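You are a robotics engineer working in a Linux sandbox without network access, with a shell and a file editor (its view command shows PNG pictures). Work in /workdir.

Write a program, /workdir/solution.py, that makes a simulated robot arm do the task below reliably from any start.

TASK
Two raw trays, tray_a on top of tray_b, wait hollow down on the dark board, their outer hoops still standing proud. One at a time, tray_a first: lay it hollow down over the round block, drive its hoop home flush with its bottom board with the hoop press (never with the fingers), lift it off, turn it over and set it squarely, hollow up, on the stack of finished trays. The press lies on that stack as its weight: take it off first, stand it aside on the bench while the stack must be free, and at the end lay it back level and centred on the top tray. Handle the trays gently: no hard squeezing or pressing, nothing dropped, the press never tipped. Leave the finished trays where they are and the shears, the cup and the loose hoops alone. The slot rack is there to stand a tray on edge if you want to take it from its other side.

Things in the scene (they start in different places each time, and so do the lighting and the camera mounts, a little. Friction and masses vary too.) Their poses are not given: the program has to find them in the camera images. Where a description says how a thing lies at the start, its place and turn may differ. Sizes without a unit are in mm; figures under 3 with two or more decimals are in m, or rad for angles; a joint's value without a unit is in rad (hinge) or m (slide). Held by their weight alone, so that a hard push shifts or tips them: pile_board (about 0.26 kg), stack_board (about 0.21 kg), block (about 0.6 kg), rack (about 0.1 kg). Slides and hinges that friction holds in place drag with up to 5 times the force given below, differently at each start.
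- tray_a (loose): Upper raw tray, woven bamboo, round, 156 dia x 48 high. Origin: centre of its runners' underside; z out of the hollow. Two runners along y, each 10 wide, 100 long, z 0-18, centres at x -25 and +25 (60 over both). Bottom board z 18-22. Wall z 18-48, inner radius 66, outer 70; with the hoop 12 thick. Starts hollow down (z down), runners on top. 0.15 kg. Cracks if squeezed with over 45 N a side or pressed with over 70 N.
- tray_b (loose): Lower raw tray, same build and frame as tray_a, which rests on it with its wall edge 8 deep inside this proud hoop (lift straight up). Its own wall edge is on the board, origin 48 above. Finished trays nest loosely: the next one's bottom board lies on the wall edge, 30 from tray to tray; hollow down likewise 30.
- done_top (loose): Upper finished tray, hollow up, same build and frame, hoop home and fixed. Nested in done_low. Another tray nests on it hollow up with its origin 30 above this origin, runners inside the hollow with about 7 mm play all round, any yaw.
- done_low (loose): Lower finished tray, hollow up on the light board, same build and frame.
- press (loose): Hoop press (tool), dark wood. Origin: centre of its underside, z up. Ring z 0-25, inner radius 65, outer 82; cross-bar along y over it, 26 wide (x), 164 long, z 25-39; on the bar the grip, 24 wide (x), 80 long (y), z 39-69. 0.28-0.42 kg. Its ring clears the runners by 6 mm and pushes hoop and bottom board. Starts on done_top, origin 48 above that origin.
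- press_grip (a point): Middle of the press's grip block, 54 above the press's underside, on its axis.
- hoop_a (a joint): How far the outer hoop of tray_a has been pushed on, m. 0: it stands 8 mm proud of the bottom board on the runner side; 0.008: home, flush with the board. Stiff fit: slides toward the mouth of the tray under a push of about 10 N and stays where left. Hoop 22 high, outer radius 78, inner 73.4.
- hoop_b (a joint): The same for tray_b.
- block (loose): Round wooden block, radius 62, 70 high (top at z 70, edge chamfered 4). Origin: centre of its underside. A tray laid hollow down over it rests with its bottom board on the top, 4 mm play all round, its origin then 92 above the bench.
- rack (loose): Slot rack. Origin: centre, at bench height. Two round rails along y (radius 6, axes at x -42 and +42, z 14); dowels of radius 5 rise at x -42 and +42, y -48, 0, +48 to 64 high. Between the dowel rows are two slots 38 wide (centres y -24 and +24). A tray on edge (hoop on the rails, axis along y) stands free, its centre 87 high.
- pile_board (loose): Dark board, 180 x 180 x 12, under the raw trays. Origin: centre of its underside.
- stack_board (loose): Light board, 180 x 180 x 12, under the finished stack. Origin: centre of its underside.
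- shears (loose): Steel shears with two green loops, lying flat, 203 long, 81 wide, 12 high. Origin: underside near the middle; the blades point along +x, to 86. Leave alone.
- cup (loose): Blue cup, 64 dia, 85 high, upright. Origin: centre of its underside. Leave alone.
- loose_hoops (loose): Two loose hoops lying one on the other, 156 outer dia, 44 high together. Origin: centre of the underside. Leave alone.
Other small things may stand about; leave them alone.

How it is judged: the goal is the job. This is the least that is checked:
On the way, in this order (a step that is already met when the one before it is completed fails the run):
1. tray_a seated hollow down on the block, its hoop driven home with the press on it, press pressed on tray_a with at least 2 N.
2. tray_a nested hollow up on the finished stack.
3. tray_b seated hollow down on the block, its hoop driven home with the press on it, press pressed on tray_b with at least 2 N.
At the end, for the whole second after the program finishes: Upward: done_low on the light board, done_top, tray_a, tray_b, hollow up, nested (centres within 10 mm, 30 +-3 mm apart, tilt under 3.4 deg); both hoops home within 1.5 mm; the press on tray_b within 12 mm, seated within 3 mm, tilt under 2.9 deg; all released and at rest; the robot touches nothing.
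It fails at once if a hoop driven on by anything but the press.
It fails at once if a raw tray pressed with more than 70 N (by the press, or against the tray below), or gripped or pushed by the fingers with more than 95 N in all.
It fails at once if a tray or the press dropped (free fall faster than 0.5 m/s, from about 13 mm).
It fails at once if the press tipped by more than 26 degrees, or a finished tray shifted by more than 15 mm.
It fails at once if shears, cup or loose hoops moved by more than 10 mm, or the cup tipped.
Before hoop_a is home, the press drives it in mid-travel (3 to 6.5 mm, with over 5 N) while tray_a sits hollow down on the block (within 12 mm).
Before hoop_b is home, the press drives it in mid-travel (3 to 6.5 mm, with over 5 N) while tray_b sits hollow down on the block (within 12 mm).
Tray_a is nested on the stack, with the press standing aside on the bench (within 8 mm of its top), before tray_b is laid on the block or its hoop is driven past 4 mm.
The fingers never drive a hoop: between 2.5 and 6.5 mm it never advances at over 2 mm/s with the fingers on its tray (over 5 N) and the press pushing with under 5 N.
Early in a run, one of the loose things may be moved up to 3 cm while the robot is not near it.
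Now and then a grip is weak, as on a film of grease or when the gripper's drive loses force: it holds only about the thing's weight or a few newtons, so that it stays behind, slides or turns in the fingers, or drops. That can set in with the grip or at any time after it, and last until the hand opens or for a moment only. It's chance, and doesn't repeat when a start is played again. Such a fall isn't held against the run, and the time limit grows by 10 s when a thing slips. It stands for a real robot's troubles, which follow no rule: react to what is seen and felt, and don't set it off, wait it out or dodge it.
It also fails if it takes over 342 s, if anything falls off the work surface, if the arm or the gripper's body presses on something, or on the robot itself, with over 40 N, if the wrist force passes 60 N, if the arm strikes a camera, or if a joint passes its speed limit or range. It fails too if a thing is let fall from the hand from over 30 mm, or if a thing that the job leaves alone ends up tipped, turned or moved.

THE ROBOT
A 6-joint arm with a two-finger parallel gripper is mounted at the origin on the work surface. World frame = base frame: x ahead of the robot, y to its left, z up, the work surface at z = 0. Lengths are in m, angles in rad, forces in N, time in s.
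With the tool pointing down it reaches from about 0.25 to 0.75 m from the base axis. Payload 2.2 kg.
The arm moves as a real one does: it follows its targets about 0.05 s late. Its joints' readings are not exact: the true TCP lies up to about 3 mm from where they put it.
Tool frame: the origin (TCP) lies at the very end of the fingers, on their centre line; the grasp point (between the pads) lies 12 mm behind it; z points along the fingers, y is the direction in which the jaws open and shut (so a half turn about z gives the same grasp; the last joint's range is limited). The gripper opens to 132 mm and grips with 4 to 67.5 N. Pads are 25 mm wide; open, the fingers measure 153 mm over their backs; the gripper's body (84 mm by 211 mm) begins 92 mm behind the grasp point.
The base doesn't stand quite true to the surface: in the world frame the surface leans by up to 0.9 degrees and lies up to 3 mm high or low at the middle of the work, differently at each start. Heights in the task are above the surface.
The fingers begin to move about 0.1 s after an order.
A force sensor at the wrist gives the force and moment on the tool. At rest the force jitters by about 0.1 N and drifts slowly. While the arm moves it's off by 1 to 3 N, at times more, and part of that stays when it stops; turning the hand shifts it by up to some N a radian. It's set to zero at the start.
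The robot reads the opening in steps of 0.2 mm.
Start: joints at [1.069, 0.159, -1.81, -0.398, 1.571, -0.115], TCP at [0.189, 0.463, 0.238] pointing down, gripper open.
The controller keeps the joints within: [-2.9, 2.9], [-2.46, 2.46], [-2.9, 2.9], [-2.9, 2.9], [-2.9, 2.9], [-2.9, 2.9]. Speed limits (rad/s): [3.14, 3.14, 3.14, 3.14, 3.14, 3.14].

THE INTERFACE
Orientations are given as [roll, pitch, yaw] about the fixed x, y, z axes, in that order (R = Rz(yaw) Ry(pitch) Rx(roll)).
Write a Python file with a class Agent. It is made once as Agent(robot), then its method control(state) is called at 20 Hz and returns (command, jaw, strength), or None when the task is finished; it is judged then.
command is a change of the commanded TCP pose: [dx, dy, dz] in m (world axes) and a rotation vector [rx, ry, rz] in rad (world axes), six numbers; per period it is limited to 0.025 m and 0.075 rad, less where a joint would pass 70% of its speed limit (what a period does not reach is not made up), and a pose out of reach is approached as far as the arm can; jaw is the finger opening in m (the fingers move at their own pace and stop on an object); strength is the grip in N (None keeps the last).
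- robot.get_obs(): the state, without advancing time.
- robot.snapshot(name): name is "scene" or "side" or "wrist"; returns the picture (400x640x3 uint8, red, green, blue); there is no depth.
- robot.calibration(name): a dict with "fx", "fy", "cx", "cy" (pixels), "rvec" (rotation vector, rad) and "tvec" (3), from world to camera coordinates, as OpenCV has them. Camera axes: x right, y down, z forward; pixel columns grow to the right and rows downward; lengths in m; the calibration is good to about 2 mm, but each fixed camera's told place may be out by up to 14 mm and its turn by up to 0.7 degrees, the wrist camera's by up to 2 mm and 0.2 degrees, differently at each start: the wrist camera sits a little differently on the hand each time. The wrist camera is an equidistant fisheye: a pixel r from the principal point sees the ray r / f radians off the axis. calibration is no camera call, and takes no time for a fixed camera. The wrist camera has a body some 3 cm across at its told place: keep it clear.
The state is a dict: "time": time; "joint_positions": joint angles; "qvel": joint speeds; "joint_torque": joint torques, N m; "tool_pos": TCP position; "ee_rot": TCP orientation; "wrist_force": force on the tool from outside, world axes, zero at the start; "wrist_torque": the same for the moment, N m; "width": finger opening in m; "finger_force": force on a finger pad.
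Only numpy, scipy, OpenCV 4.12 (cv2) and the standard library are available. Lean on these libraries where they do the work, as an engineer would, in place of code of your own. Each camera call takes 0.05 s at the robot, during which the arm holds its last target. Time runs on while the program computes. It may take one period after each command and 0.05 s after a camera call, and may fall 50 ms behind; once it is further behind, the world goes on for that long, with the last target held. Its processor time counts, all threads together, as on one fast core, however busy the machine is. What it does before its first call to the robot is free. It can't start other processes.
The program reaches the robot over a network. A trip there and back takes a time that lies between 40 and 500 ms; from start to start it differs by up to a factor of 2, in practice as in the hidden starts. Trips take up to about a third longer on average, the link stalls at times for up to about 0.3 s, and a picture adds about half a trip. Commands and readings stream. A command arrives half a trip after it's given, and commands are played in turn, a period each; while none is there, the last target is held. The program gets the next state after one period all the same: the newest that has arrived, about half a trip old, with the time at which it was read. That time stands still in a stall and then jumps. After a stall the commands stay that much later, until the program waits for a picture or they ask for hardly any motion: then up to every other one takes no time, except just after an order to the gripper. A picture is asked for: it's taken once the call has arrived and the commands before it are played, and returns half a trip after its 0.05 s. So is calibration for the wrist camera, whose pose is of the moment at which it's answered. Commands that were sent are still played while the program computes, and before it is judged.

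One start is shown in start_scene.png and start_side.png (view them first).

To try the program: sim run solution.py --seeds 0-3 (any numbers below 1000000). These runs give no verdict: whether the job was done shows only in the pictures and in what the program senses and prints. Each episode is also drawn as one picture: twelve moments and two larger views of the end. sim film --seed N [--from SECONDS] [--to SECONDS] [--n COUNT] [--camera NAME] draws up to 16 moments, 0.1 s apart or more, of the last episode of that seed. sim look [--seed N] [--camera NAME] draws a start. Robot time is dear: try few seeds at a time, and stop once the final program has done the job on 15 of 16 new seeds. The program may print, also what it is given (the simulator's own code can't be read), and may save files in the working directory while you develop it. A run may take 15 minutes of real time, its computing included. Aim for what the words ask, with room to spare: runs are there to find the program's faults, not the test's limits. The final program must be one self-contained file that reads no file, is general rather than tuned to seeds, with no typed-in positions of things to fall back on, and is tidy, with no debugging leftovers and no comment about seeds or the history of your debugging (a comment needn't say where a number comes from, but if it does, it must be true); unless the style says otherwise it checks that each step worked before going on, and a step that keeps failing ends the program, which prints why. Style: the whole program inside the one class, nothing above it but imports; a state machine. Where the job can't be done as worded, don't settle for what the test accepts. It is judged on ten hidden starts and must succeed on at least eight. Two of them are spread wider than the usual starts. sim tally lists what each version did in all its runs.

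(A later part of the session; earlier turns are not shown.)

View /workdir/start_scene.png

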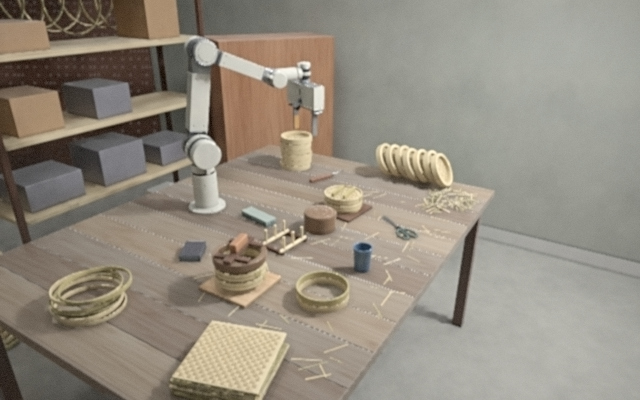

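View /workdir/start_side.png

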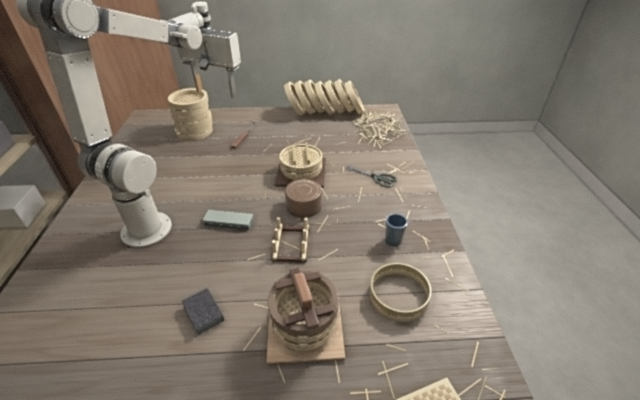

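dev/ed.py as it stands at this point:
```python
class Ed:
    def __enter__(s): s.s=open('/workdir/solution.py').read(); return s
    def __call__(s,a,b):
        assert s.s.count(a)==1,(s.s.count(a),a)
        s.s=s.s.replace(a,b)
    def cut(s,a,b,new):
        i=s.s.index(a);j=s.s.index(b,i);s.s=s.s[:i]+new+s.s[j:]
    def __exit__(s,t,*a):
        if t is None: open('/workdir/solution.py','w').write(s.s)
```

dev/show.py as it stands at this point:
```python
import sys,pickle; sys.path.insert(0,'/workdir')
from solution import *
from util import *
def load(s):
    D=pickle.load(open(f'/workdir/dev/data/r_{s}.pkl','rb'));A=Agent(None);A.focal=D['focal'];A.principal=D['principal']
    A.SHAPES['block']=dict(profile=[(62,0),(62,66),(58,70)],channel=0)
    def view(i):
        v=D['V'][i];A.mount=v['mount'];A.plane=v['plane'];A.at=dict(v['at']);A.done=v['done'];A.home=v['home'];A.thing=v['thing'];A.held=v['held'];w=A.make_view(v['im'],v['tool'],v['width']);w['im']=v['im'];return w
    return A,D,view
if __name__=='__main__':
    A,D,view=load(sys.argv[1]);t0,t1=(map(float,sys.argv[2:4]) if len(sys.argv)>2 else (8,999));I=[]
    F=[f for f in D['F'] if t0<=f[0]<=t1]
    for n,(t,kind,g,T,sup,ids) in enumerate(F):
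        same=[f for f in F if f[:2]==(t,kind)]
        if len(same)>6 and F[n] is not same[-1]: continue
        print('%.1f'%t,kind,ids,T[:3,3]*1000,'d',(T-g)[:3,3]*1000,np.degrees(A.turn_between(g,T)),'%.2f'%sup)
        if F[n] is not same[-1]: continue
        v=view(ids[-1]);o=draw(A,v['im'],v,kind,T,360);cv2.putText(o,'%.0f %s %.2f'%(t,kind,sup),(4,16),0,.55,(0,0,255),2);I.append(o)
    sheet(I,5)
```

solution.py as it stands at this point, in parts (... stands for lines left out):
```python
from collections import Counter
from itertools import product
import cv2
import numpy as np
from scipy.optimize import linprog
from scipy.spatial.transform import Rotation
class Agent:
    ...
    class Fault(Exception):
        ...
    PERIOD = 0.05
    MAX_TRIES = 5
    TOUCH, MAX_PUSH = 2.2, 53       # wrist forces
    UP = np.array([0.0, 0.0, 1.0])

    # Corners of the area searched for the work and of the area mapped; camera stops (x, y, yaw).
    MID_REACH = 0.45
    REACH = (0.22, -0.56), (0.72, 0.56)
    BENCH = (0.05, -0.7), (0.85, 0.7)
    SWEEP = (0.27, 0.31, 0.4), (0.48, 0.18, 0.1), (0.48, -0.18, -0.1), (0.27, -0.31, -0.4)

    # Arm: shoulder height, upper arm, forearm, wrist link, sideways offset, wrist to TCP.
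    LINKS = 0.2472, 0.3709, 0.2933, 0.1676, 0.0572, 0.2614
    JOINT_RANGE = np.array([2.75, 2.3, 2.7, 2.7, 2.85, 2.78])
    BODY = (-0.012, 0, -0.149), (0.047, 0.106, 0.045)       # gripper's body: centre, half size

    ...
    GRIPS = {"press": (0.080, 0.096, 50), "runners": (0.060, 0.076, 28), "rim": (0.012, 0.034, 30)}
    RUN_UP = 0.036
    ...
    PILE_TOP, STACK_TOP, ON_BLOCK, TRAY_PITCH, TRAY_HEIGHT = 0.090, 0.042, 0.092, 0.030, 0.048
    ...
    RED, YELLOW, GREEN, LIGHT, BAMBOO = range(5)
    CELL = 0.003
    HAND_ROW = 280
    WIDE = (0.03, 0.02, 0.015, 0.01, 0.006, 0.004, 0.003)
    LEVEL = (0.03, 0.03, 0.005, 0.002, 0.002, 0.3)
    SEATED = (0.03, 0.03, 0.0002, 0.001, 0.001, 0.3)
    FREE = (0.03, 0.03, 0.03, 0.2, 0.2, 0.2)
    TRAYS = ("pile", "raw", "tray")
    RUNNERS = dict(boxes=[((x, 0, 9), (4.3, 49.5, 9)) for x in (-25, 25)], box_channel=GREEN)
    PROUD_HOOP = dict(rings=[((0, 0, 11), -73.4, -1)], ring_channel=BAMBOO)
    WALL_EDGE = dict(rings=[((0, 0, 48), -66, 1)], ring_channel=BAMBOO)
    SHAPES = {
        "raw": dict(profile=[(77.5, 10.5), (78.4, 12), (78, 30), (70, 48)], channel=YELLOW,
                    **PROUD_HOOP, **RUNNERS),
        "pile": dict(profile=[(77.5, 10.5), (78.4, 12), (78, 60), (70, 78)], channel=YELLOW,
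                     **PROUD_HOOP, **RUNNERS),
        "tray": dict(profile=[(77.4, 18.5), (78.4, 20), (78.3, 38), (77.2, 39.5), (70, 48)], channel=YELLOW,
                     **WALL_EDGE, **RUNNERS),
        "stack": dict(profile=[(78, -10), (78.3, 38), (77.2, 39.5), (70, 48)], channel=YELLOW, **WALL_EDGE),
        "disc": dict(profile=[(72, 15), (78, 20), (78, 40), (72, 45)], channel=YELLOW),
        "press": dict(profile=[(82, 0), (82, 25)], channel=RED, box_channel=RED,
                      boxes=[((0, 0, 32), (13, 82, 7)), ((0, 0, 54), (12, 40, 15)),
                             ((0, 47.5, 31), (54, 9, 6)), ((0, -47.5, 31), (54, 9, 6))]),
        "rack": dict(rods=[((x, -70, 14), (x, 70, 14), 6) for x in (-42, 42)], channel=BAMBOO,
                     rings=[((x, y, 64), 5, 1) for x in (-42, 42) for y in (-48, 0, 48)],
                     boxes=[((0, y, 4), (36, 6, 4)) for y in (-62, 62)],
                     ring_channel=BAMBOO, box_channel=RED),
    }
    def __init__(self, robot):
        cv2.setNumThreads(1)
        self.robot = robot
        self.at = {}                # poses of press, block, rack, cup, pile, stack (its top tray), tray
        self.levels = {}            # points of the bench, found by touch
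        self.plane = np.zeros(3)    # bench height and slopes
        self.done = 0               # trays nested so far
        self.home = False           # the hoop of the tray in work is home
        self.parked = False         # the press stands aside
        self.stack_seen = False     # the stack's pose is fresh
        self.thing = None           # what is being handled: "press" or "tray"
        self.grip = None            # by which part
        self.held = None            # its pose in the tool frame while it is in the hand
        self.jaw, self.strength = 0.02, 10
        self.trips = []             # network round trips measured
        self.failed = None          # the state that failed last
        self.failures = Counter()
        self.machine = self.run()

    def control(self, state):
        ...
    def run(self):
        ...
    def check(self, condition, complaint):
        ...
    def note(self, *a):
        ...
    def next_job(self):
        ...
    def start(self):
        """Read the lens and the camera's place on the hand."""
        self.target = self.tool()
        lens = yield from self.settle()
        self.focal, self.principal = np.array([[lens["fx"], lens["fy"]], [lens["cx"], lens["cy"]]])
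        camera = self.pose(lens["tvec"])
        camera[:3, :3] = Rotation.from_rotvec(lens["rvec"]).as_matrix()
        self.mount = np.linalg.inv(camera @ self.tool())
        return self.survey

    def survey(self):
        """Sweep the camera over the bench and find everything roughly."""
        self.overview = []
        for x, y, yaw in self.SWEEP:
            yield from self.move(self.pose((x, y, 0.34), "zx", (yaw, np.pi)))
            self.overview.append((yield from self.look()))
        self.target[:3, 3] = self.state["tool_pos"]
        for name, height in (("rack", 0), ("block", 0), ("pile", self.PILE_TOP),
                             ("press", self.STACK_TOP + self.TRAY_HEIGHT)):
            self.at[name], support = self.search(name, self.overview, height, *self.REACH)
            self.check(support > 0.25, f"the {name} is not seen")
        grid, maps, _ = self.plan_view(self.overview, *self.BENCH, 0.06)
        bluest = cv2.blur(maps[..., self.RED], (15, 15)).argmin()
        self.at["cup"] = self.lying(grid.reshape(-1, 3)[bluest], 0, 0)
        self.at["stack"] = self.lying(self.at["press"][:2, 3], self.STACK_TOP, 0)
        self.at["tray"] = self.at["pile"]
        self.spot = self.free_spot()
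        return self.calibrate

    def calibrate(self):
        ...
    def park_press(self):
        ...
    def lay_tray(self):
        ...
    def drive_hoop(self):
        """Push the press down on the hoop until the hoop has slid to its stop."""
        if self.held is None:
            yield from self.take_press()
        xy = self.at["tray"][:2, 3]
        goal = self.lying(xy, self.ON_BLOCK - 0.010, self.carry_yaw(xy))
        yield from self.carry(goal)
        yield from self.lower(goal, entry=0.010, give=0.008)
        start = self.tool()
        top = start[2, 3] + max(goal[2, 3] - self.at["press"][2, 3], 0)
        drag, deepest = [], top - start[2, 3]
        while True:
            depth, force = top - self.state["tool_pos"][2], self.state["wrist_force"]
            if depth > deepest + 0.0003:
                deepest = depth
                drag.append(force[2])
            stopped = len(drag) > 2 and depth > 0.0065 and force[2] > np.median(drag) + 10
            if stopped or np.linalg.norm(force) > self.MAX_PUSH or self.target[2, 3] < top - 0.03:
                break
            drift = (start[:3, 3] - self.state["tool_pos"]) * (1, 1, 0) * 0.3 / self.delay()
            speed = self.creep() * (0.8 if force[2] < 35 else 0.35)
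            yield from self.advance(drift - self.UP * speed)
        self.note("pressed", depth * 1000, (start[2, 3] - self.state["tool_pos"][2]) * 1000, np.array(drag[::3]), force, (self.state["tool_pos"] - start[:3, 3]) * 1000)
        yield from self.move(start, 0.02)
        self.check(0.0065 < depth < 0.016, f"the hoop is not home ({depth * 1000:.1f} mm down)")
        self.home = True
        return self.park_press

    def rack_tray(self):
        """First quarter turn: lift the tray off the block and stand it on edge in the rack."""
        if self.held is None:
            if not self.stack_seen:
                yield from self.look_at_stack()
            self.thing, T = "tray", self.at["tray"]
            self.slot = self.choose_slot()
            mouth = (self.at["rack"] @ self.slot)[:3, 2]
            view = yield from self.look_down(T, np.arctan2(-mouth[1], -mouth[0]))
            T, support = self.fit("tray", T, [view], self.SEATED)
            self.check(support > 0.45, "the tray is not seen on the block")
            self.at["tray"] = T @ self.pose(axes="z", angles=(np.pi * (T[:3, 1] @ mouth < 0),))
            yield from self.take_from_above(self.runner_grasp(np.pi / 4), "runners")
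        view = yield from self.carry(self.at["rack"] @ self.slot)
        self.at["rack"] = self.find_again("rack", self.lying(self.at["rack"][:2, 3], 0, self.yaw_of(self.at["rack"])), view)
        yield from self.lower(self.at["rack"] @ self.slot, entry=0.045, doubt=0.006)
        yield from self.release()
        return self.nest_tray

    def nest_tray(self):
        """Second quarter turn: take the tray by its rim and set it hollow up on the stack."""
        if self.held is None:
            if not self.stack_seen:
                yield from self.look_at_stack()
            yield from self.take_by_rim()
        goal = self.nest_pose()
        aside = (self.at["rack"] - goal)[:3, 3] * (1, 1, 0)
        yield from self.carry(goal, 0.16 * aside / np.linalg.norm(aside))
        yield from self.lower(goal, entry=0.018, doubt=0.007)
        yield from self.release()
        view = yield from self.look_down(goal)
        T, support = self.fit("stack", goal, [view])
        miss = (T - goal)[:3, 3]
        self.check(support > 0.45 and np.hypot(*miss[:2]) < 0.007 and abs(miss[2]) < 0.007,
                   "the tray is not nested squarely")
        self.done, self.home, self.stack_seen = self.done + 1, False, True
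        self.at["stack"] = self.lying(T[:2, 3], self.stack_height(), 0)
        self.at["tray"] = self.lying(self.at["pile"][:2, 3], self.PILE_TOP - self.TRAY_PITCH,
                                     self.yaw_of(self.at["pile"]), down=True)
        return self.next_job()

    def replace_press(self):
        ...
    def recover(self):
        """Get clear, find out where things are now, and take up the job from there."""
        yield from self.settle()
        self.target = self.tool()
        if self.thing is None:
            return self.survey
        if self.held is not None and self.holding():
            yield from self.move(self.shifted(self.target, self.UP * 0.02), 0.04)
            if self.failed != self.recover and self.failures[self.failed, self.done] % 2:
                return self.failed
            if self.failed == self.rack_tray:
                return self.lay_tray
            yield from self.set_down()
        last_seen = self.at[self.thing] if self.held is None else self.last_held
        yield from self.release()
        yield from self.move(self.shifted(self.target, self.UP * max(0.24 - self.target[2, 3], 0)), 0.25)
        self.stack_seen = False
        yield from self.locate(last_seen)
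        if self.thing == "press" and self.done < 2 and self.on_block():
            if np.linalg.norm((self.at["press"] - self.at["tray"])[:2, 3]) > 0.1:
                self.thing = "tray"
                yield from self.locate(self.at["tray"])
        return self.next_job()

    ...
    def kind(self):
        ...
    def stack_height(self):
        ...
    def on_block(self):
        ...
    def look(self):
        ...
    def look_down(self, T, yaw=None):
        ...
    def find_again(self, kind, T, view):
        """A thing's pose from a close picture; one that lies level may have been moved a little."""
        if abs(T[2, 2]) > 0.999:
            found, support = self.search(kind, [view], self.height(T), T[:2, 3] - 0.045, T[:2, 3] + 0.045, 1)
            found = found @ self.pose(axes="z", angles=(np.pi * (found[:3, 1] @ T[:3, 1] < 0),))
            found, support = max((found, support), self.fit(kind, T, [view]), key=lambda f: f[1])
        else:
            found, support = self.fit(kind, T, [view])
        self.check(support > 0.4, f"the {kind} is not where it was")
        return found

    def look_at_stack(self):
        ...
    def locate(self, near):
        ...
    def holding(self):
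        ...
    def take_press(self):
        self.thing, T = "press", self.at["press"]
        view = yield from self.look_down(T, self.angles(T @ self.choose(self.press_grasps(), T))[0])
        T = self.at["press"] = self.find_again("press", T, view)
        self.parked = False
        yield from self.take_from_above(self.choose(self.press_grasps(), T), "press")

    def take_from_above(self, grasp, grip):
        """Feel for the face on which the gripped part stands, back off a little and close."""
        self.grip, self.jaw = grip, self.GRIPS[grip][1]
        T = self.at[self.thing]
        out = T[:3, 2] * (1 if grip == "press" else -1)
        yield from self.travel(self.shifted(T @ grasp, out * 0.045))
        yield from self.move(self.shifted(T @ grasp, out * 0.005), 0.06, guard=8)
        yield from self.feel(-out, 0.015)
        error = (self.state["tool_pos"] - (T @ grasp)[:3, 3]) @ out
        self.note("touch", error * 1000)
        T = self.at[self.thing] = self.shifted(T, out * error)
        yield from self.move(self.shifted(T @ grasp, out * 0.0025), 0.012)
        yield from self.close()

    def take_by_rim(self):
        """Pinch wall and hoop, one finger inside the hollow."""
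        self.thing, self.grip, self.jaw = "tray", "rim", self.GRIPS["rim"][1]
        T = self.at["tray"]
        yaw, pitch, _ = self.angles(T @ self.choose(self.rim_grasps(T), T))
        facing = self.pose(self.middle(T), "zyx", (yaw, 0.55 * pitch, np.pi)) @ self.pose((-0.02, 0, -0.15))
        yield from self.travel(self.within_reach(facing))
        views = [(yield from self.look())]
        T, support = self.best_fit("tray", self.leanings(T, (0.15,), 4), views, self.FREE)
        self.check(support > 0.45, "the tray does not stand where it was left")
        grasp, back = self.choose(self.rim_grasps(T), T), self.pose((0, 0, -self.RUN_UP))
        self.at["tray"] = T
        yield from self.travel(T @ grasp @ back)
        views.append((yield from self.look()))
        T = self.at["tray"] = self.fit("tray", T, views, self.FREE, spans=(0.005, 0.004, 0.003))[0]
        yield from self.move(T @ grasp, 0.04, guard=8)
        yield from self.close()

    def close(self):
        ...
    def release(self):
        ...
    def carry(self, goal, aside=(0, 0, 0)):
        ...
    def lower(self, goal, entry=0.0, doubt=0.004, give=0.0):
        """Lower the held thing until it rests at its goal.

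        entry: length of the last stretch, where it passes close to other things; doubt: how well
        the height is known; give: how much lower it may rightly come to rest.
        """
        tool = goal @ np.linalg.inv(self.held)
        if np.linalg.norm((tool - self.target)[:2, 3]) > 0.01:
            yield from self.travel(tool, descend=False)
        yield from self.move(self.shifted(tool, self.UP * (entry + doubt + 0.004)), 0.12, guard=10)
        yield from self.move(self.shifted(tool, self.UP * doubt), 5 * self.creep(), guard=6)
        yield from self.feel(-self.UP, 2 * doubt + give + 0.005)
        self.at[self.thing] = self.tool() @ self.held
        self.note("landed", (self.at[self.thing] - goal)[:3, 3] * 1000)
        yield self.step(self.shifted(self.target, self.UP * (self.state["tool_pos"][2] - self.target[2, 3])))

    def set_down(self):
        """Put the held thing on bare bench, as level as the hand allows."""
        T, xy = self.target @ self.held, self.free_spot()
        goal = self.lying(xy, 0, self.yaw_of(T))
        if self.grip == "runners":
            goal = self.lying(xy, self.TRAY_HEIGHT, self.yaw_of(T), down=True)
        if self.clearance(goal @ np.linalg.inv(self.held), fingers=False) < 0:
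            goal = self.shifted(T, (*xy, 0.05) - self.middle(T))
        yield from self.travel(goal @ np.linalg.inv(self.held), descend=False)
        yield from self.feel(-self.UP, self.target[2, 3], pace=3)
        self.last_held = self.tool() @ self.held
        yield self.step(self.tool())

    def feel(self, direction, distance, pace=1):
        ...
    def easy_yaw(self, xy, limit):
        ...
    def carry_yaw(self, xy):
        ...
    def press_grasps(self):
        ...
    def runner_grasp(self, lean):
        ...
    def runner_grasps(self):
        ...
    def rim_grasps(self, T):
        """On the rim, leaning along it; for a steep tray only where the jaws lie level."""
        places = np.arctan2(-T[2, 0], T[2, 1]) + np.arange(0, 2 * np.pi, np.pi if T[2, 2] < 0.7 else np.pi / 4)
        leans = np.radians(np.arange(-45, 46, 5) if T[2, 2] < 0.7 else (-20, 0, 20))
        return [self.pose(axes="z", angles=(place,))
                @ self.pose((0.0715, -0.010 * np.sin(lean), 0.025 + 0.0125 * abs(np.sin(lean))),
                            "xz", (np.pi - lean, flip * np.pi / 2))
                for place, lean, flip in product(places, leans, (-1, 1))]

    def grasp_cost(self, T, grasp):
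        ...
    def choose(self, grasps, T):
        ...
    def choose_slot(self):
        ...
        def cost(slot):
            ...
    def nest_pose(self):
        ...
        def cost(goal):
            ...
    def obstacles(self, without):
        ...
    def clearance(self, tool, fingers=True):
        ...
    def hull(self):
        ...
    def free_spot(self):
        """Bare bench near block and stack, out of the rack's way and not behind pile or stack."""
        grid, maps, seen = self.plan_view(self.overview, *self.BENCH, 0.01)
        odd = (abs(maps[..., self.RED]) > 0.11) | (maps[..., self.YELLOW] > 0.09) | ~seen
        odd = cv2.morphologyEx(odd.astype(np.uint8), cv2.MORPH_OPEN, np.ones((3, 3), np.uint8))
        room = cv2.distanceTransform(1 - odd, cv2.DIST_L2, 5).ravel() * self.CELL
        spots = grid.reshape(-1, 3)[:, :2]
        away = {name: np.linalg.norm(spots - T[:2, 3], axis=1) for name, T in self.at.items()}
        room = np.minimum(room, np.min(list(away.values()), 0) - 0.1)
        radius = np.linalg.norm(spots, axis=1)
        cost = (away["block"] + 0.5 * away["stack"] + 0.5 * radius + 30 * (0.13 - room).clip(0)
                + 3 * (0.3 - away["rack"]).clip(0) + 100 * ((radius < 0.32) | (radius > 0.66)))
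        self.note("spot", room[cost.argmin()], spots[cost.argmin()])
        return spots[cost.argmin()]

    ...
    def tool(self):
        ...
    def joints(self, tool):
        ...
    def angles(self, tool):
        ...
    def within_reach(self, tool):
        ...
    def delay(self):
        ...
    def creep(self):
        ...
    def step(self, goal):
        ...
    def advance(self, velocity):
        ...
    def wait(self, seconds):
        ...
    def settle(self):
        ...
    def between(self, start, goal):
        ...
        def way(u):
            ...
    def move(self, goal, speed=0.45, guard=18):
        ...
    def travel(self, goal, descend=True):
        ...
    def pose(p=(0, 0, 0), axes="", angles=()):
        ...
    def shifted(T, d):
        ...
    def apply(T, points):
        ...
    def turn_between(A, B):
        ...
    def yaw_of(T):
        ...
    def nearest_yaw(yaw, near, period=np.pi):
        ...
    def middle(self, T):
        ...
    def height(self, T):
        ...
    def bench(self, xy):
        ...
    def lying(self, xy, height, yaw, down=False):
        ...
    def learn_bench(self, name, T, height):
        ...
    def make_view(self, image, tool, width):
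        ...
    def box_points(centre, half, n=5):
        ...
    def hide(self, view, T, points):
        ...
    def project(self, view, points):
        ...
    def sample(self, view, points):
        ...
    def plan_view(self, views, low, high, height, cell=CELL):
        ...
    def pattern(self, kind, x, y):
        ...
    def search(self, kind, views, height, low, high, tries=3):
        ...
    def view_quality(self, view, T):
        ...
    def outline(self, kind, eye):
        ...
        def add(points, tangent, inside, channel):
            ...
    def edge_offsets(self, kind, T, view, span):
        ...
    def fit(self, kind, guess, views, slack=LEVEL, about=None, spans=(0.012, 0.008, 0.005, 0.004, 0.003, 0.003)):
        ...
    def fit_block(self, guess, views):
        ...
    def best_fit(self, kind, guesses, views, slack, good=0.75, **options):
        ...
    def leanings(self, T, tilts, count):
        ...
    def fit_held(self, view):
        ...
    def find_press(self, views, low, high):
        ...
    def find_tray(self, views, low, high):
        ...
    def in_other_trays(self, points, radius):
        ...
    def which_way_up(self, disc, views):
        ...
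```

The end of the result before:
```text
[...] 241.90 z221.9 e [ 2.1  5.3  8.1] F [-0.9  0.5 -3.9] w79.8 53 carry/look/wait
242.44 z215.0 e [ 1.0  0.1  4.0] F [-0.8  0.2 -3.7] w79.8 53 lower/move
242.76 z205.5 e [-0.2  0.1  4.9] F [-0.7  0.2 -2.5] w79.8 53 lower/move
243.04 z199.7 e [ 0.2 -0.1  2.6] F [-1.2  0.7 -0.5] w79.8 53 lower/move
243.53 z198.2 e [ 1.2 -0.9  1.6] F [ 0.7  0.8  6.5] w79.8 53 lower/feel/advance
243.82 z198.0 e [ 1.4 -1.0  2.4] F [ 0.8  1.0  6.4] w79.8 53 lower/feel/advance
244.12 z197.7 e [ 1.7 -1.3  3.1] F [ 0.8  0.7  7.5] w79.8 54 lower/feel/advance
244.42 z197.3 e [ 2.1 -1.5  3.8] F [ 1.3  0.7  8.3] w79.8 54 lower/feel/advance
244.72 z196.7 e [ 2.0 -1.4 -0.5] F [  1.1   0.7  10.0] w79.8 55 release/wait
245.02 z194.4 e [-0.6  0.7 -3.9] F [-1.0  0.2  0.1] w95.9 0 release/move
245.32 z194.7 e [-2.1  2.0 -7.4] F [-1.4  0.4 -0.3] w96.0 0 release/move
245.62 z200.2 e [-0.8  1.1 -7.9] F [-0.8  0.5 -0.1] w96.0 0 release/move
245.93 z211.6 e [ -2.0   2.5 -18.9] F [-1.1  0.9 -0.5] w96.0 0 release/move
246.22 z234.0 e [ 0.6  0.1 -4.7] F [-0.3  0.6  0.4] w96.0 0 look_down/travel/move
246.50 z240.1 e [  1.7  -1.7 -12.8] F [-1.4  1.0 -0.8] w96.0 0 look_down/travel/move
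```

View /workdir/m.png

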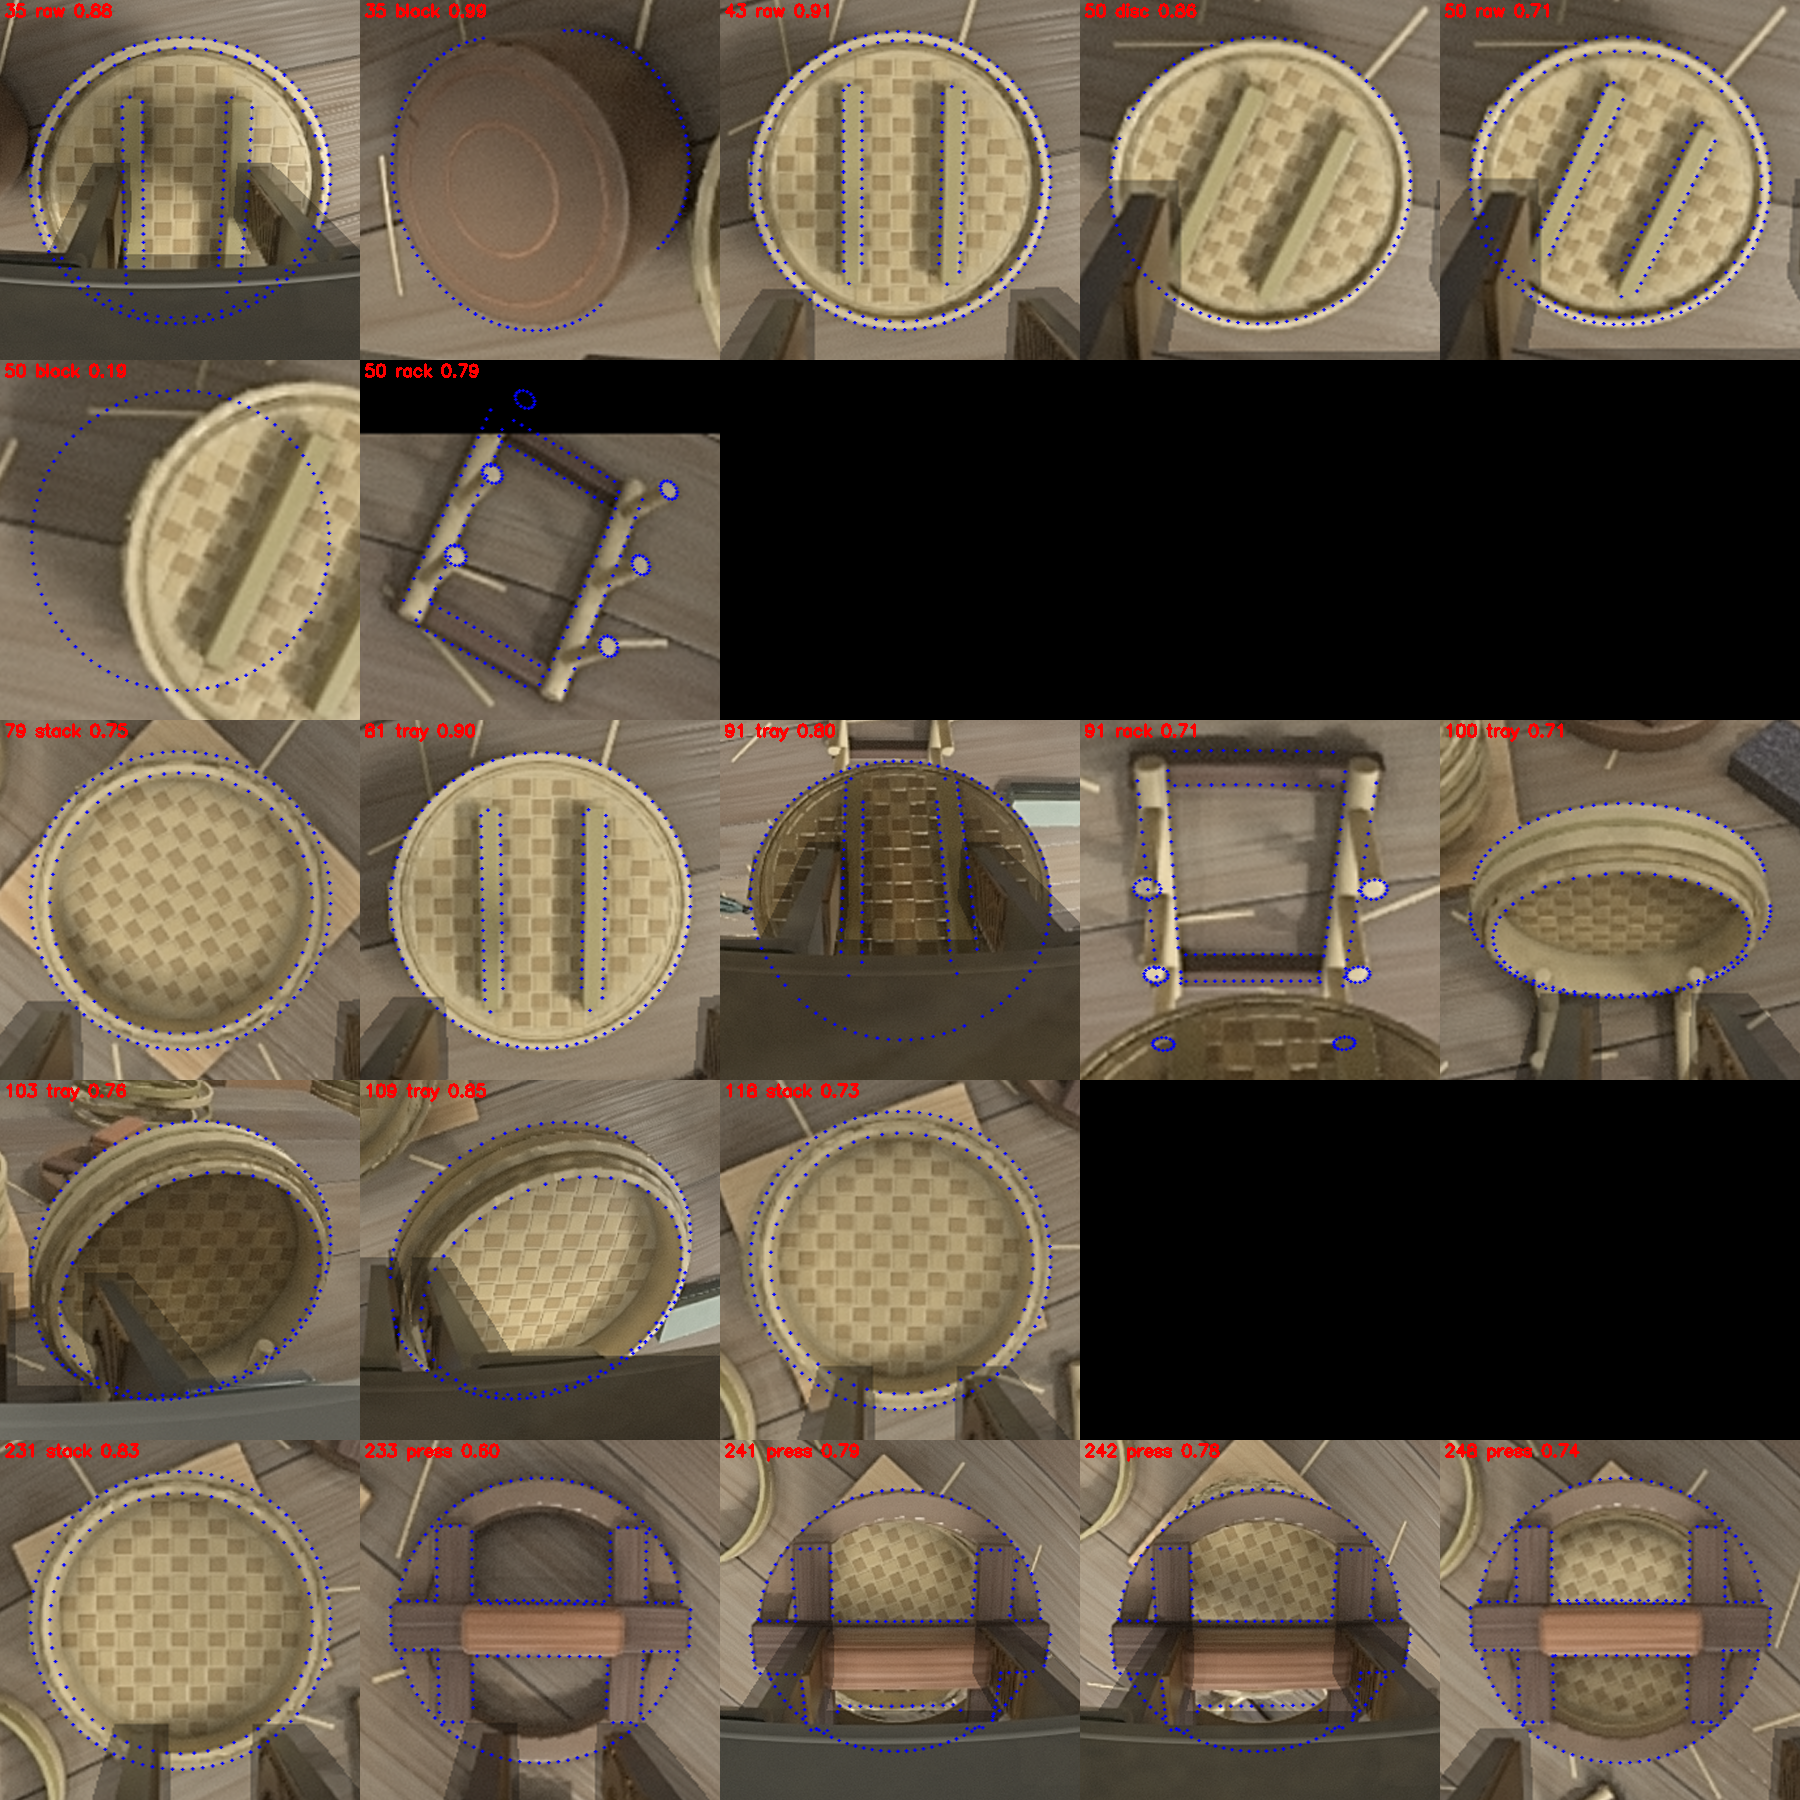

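```bash
cd /workdir; cat > dev/t8.py <<'E'
from show import *
A,D,view=load(sys.argv[1]);rows=[]
for t0,t1 in eval(sys.argv[2]):
    L=[l for l in D['L'] if t0<=l[0]['time']<=t1]
    t=np.array([l[0]['time'] for l in L]);qc=np.array([A.joints(l[1]) for l in L]);q=np.array([l[0]['joint_positions'] for l in L]);F=np.array([l[0]['wrist_force'][2] for l in L])
    R=[]
    for j in range(5):
        im=np.full((400,380,3),255,'u1');ref=np.median(q[:,j])
        for k in range(-4,5):cv2.line(im,(0,200+k*50),(400,200+k*50),(220,)*3)
        for y,c in(((qc[:,j]-ref)*1e4,(0,0,255)),((q[:,j]-ref)*1e4,(255,0,0)),(F*10-150,(0,150,0))):
            cv2.polylines(im,[np.c_[(t-t0)/(t1-t0)*375,200-y].astype('i4')],False,c,1,cv2.LINE_AA)
        im[:,-1]=0;im[-1]=0;R.append(im)
    rows.append(np.hstack(R))
cv2.imwrite('m.png',np.vstack(rows))
E
python3 dev/t8.py 1 "[(28.5,32.7),(38.4,42),(111.8,116.3),(164,167.3)]"
```

View /workdir/m.png

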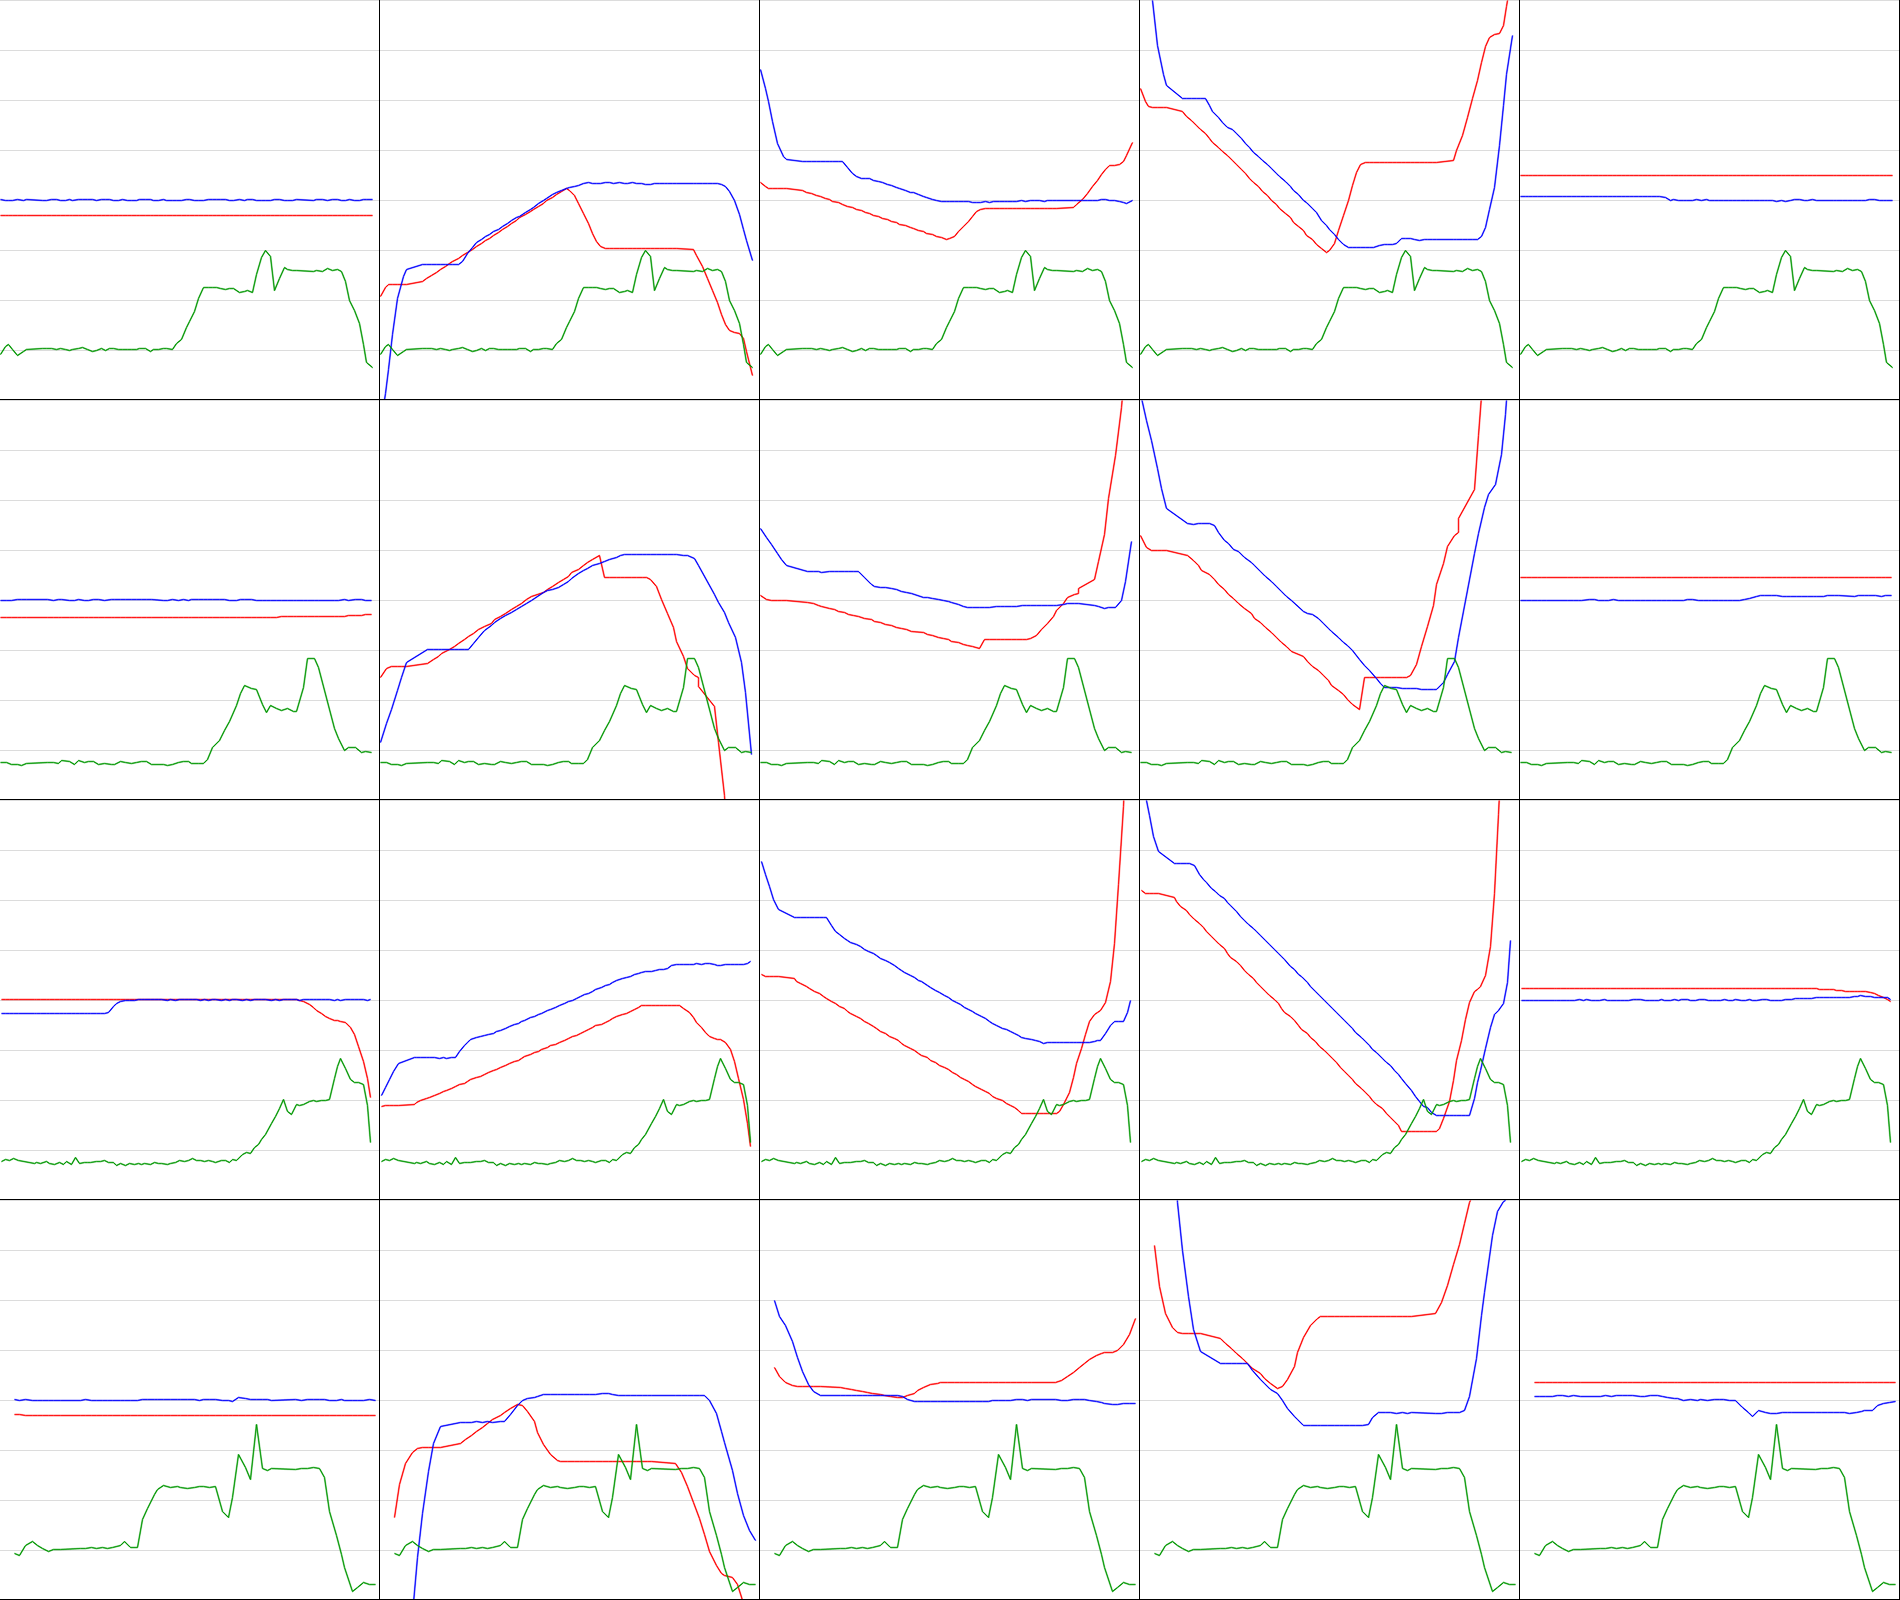

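```bash
cd /workdir/dev; python3 - <<'E'
from ed import Ed
with Ed() as r:
    r("(0.27, 0.31, 0.4), (0.48, 0.18, 0.1), (0.48, -0.18, -0.1), (0.27, -0.31, -0.4)","(0.18, 0.41, -0.2), (0.47, 0.2, 0.1), (0.47, -0.2, -0.1), (0.18, -0.41, 0.2)")
    r('''        self.overview = []
''','''        self.overview, sag = [], []
''')
    r('''        self.target[:3, 3] = self.state["tool_pos"]
''','''            sag.append(self.state["tool_pos"] - self.target[:3, 3])
        self.target = self.shifted(self.target, np.mean(sag, 0))
''')
    r('''        yield from self.settle()
        self.target = self.tool()
''','''        yield from self.settle()
''')
    r('''        odd = (abs(maps[..., self.RED]) > 0.11) | (maps[..., self.YELLOW] > 0.09) | ~seen
''','''        red, yellow = maps[..., self.RED], maps[..., self.YELLOW]
        odd = (abs(red) > 0.11) | (yellow > 0.09) | (yellow + 0.6 * red < -0.08) | ~seen
''')
    r('''        self.thing = None  ''','''        self.felt = set()           # things whose height is known by touch
        self.thing = None  ''')
    r.cut('    def take_from_above','    def take_by_rim','''    def take_from_above(self, grasp, grip):
        """Grip with the fingertips a little short of the face on which the gripped part stands.

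        Unless its height is known, that face is felt for first. The joints stick when they reverse,
        so the hand then rises well clear and comes down again.
        """
        self.grip, self.jaw = grip, self.GRIPS[grip][1]
        T = self.at[self.thing]
        out = T[:3, 2] * (1 if grip == "press" else -1)
        yield from self.travel(self.shifted(T @ grasp, out * 0.045))
        if self.thing not in self.felt:
            yield from self.move(self.shifted(T @ grasp, out * 0.007), 0.06, guard=8)
            yield from self.feel(-out, 0.017)
            error = (self.state["tool_pos"] - (T @ grasp)[:3, 3]) @ out
            self.note("touch", error * 1000)
            T = self.at[self.thing] = self.shifted(T, out * error)
            yield from self.move(self.shifted(T @ grasp, out * 0.016), 0.04)
        yield from self.move(self.shifted(T @ grasp, out * 0.004), 0.05, guard=8)
        yield from self.close()

''')
    r('''        self.check(support > 0.4, f"the {kind} is not where it was")
''','''        self.check(support > 0.4, f"the {kind} is not where it was")
        if kind == self.kind() and self.thing in self.felt:
            found[2, 3] = T[2, 3]
''')
    r('''        self.stack_seen = False
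        yield from self.locate(last_seen)''','''        self.stack_seen, self.felt = False, set()
        yield from self.locate(last_seen)''')
    r('''        self.note("landed"''','''        self.felt.add(self.thing)
        self.note("landed"''')
    r('''self.yaw_of(self.at["pile"]), down=True)
''','''self.yaw_of(self.at["pile"]), down=True)
        if "pile" not in self.levels:
            self.felt.discard("tray")
''')
    r("0.025 + 0.0125 * abs","0.027 + 0.0125 * abs")
    r('''        yield from self.settle()
        free, start = self.state["wrist_force"], self.target[:3, 3]
''','''        arriving = self.state["wrist_force"]
        yield from self.settle()
        free, start = self.state["wrist_force"], self.target[:3, 3]
        if (arriving - free) @ direction > 2 * self.TOUCH:
            return
''')
    r.cut('        start = self.tool()\n        top','    def rack_tray','''        head_start = max(goal[2, 3] - self.at["press"][2, 3], 0)
        views = [(yield from self.look())]
        yield from self.push(self.HOME_DEPTH - head_start)
        views.append((yield from self.look()))
        felt = (views[0]["tool"] - views[1]["tool"])[2, 3]
        before, after = (self.fit("press", view["tool"] @ self.held, [view])[0] for view in views)
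        slip = felt - (before - after)[2, 3]
        self.note("pressed", head_start * 1000, felt * 1000, slip * 1000)
        if slip > 0.0025:
            self.held, felt = self.pose((0, 0, -slip)) @ self.held, felt - slip
        yield from self.move(views[0]["tool"], 0.02)
        self.check(head_start + felt > self.HOME_DEPTH, "the hoop is not home")
        self.home = True
        return self.park_press

''')
    r('''    def set_down(self):''','''    def push(self, least):
        """Push straight down by at least a distance, until the force rises without further give."""
        start, deepest = self.state["tool_pos"], 0.0
        drag = [self.state["wrist_force"][2]] * 3
        while np.linalg.norm(self.state["wrist_force"]) < self.MAX_PUSH:
            offset, force = start - self.state["tool_pos"], self.state["wrist_force"][2]
            self.check(offset[2] < 0.02, "the press meets no stop")
            if offset[2] > deepest + 0.0003:
                deepest = offset[2]
                drag.append(force)
            if offset[2] > least and force > drag[-3] + 10:
                break
            speed = self.creep() * (0.8 if force < 35 else 0.35)
            yield from self.advance(offset * (1, 1, 0) * 0.3 / self.delay() - self.UP * speed)
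        self.note("drag", np.array(drag[::4]), self.state["wrist_force"])

    def set_down(self):''')
    r("    UP = np","    HOME_DEPTH = 0.0065             # least travel of the press that counts as the hoop's 8 mm\n    UP = np")
E
cd ..; cat > dev/forces.py <<'E'
import sys,pickle,numpy as np,itertools
for s in sys.argv[1:]:
    D=pickle.load(open(f'/workdir/dev/data/r_{s}.pkl','rb'));out=[]
    for hot,g in itertools.groupby(D['L'],lambda l:np.linalg.norm(l[0]['wrist_force'])>7.5):
        if hot:
            g=list(g);l=max(g,key=lambda l:np.linalg.norm(l[0]['wrist_force']));out.append('%.0fs %.0fN %s'%(l[0]['time'],np.linalg.norm(l[0]['wrist_force']),'/'.join(g[0][2].split('/')[:3])))
    print('forces',s,'; '.join(out),'| finger max on tray %.0f'%max([l[0]['finger_force'] for l in D['L'] if l[0]['width']<.07]))
E
cat > dev/go.sh <<'E'
#!/bin/bash
cd /workdir
for s in "$@"; do (cat solution.py; sed "s/SEED/$s/" dev/wrap.txt; [ -n "$EXTRA" ] && cat $EXTRA) > dev/run$s.py; (sim run dev/run$s.py --seeds $s; python3 dev/forces.py $s) > dev/data/out$s.txt 2>&1 & done; wait
for s in "$@"; do cat dev/data/out$s.txt; rm dev/run$s.py; done
E
time dev/go.sh 2 3 4
```

```text
seed 2: ran (39.3 s, 0.71 s of it while the program computed)
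  peaks (forces smoothed over 0.04 s; joint_speed as a share of its limit): {'wrist_N': 9.54, 'joint_speed': 0.48}
  printed:
    7.5 spot 0.132 [0.22 0.23]
    12.7 mount [-0.83  1.9 ] {'rack': [443.0, -133.0], 'block': [469.0, 50.0], 'pile': [498.0, -358.0], 'press': [463.0, 296.0], 'cup': [719.0, -145.0], 'stack': [463.0, 296.0], 'tray': [498.0, -358.0]}
    17.3 touch 2.9821
    19.8 grip 0.0798 49.9689
    20 s, park_press: the press cannot be put in place as it is held
    22 s, park_press: the press cannot be put in place as it is held
    22.8 spot 0.132 [0.22 0.23]
    35 s, recover: a pose is out of reach
    36 s, recover: a pose is out of reach
    37 s, recover: a pose is out of reach
    37 s, recover: a pose is out of reach
    38 s, recover: a pose is out of reach
    Stopping: recover keeps failing (a pose is out of reach).
    trip 0.1125500000000006 done 0
seed 2 drawn, picture: /workdir/pics/film_15_2.png
1 run
forces 2 10s 10N calibrate/look_down/travel; 10s 8N calibrate/look_down/travel; 18s 11N park_press/take_press/take_from_above | finger max on tray 0
seed 3: ran (39.11 s, 0.73 s of it while the program computed)
  peaks (forces smoothed over 0.04 s; joint_speed as a share of its limit): {'wrist_N': 28.0, 'joint_speed': 0.47}
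  printed:
    7.6 spot 0.1306 [ 0.19 -0.26]
    11.8 mount [0.14 1.41] {'rack': [445.0, 90.0], 'block': [510.0, -113.0], 'pile': [423.0, 290.0], 'press': [418.0, -310.0], 'cup': [785.0, -124.0], 'stack': [418.0, -310.0], 'tray': [423.0, 290.0]}
    16.6 touch 1.7697
    19.0 grip 0.0798 49.9344
    20 s, park_press: the press cannot be put in place as it is held
    21 s, park_press: the press cannot be put in place as it is held
    22.2 spot 0.1311 [ 0.19 -0.26]
    35 s, recover: a pose is out of reach
    36 s, recover: a pose is out of reach
    36 s, recover: a pose is out of reach
    37 s, recover: a pose is out of reach
    38 s, recover: a pose is out of reach
    Stopping: recover keeps failing (a pose is out of reach).
    trip 0.14170000000000016 done 0
seed 3 drawn, picture: /workdir/pics/film_16_3.png
1 run
forces 3 17s 10N park_press/take_press/take_from_above; 35s 28N recover/set_down | finger max on tray 0
seed 4: ran (233.02 s, 1.61 s of it while the program computed)
  peaks (forces smoothed over 0.04 s; joint_speed as a share of its limit): {'wrist_N': 21.78, 'joint_speed': 0.49}
  printed:
    7.5 spot 0.1302 [0.27 0.22]
    13.0 mount [0.79 1.06] {'rack': [548.0, -53.0], 'block': [492.0, 147.0], 'pile': [580.0, -348.0], 'press': [490.0, 374.0], 'cup': [779.0, 200.0], 'stack': [490.0, 374.0], 'tray': [580.0, -348.0]}
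    16.8 touch 4.2592
    19.2 grip 0.0798 49.8896
    21.8 held [-1.31  0.28  0.01] [-0.  -0.   0.1]
    25.8 landed [0.56 0.1  3.43]
    33.5 touch 2.4644
    35.9 grip 0.0598 28.0003
    40.0 held [-1.87 -0.27  0.  ] [ 0.   -0.   -0.03]
    45.1 landed [ 0.52  0.01 -0.29]
    52.8 grip 0.0798 49.9564
    56.8 held [-0.35  0.39  0.  ] [-0.   -0.    0.07]
    59.7 landed [ 0.72 -0.4   0.06]
    64.2 drag [3.01 8.79 8.78 8.97 8.99 8.99] [-4.34 -1.7  19.04]
    64.7 pressed 0 7.7053 0.0639
    68.0 held [ 0.24 -0.26  0.01] [ 0.   -0.    0.03]
    71.5 landed [0.45 0.13 0.31]
    80.6 grip 0.0598 27.9967
    85.0 held [-0.19  0.19 -0.  ] [ 0.   -0.    0.06]
    90.9 landed [ 0.51 -0.13  1.1 ]
    100.3 grip 0.0114 29.2503
    104.5 held [ 1.23  0.29 -1.1 ] [-0.25  1.35  0.47]
    110.9 landed [ 0.34  0.25 -2.89]
    119.3 grip 0.06 12.5251
    120 s, lay_tray: the tray slipped out of the fingers
    127.5 located [ 575.8 -344.6   62.2] [ 0.   -0.01 -1.  ] 0.722
    132.4 touch 2.3419
    134.8 grip 0.0598 27.9738
    139.1 held [-0.21  0.01  0.  ] [ 0.   -0.    0.02]
    143.7 landed [0.66 0.16 0.83]
    153.0 touch -0.6527
    155.4 grip 0.0798 49.9474
    159.2 held [-0.29  0.36  0.  ] [-0.   -0.    0.08]
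    162.5 landed [ 0.49  0.21 -1.18]
    166.9 drag [3.26 8.95 8.91 8.92 9.01 9.14] [-4.96 -0.41 19.43]
    167.4 pressed 1.1822 7.303 -0.8868
    170.6 held [ 0.17 -0.25  0.01] [-0.   -0.    0.06]
    174.1 landed [ 0.53  0.18 -0.18]
    183.1 grip 0.0598 27.9931
    187.5 held [-0.78 -0.   -0.  ] [ 0.   -0.    0.05]
    193.3 landed [ 0.5  -0.15  1.14]
    202.8 grip 0.0114 29.1918
    206.8 held [ 1.41  0.33 -0.94] [-0.2   1.73  0.69]
    213.2 landed [ 0.3   0.25 -3.35]
    221.7 grip 0.0798 49.9799
    226.1 held [-3.52  0.03 -6.02] [-0.   -8.34 -0.01]
    228.6 landed [3.44 2.18 6.82]
    Finished: both trays are on the stack, under the press.
    trip 0.13339999999999463 done 2
seed 4 drawn, picture: /workdir/pics/film_14_4.png
1 run
forces 4 17s 9N park_press/take_press/take_from_above; 34s 9N lay_tray/take_from_above/move; 65s 21N drive_hoop/push/advance; 72s 9N park_press/release/wait; 153s 12N drive_hoop/take_press/take_from_above; 168s 22N drive_hoop/push/advance; 174s 10N park_press/release/wait; 229s 13N replace_press/lower/move | finger max on tray 30

real	3m33.189s
user	0m1.145s
sys	0m0.090s
```

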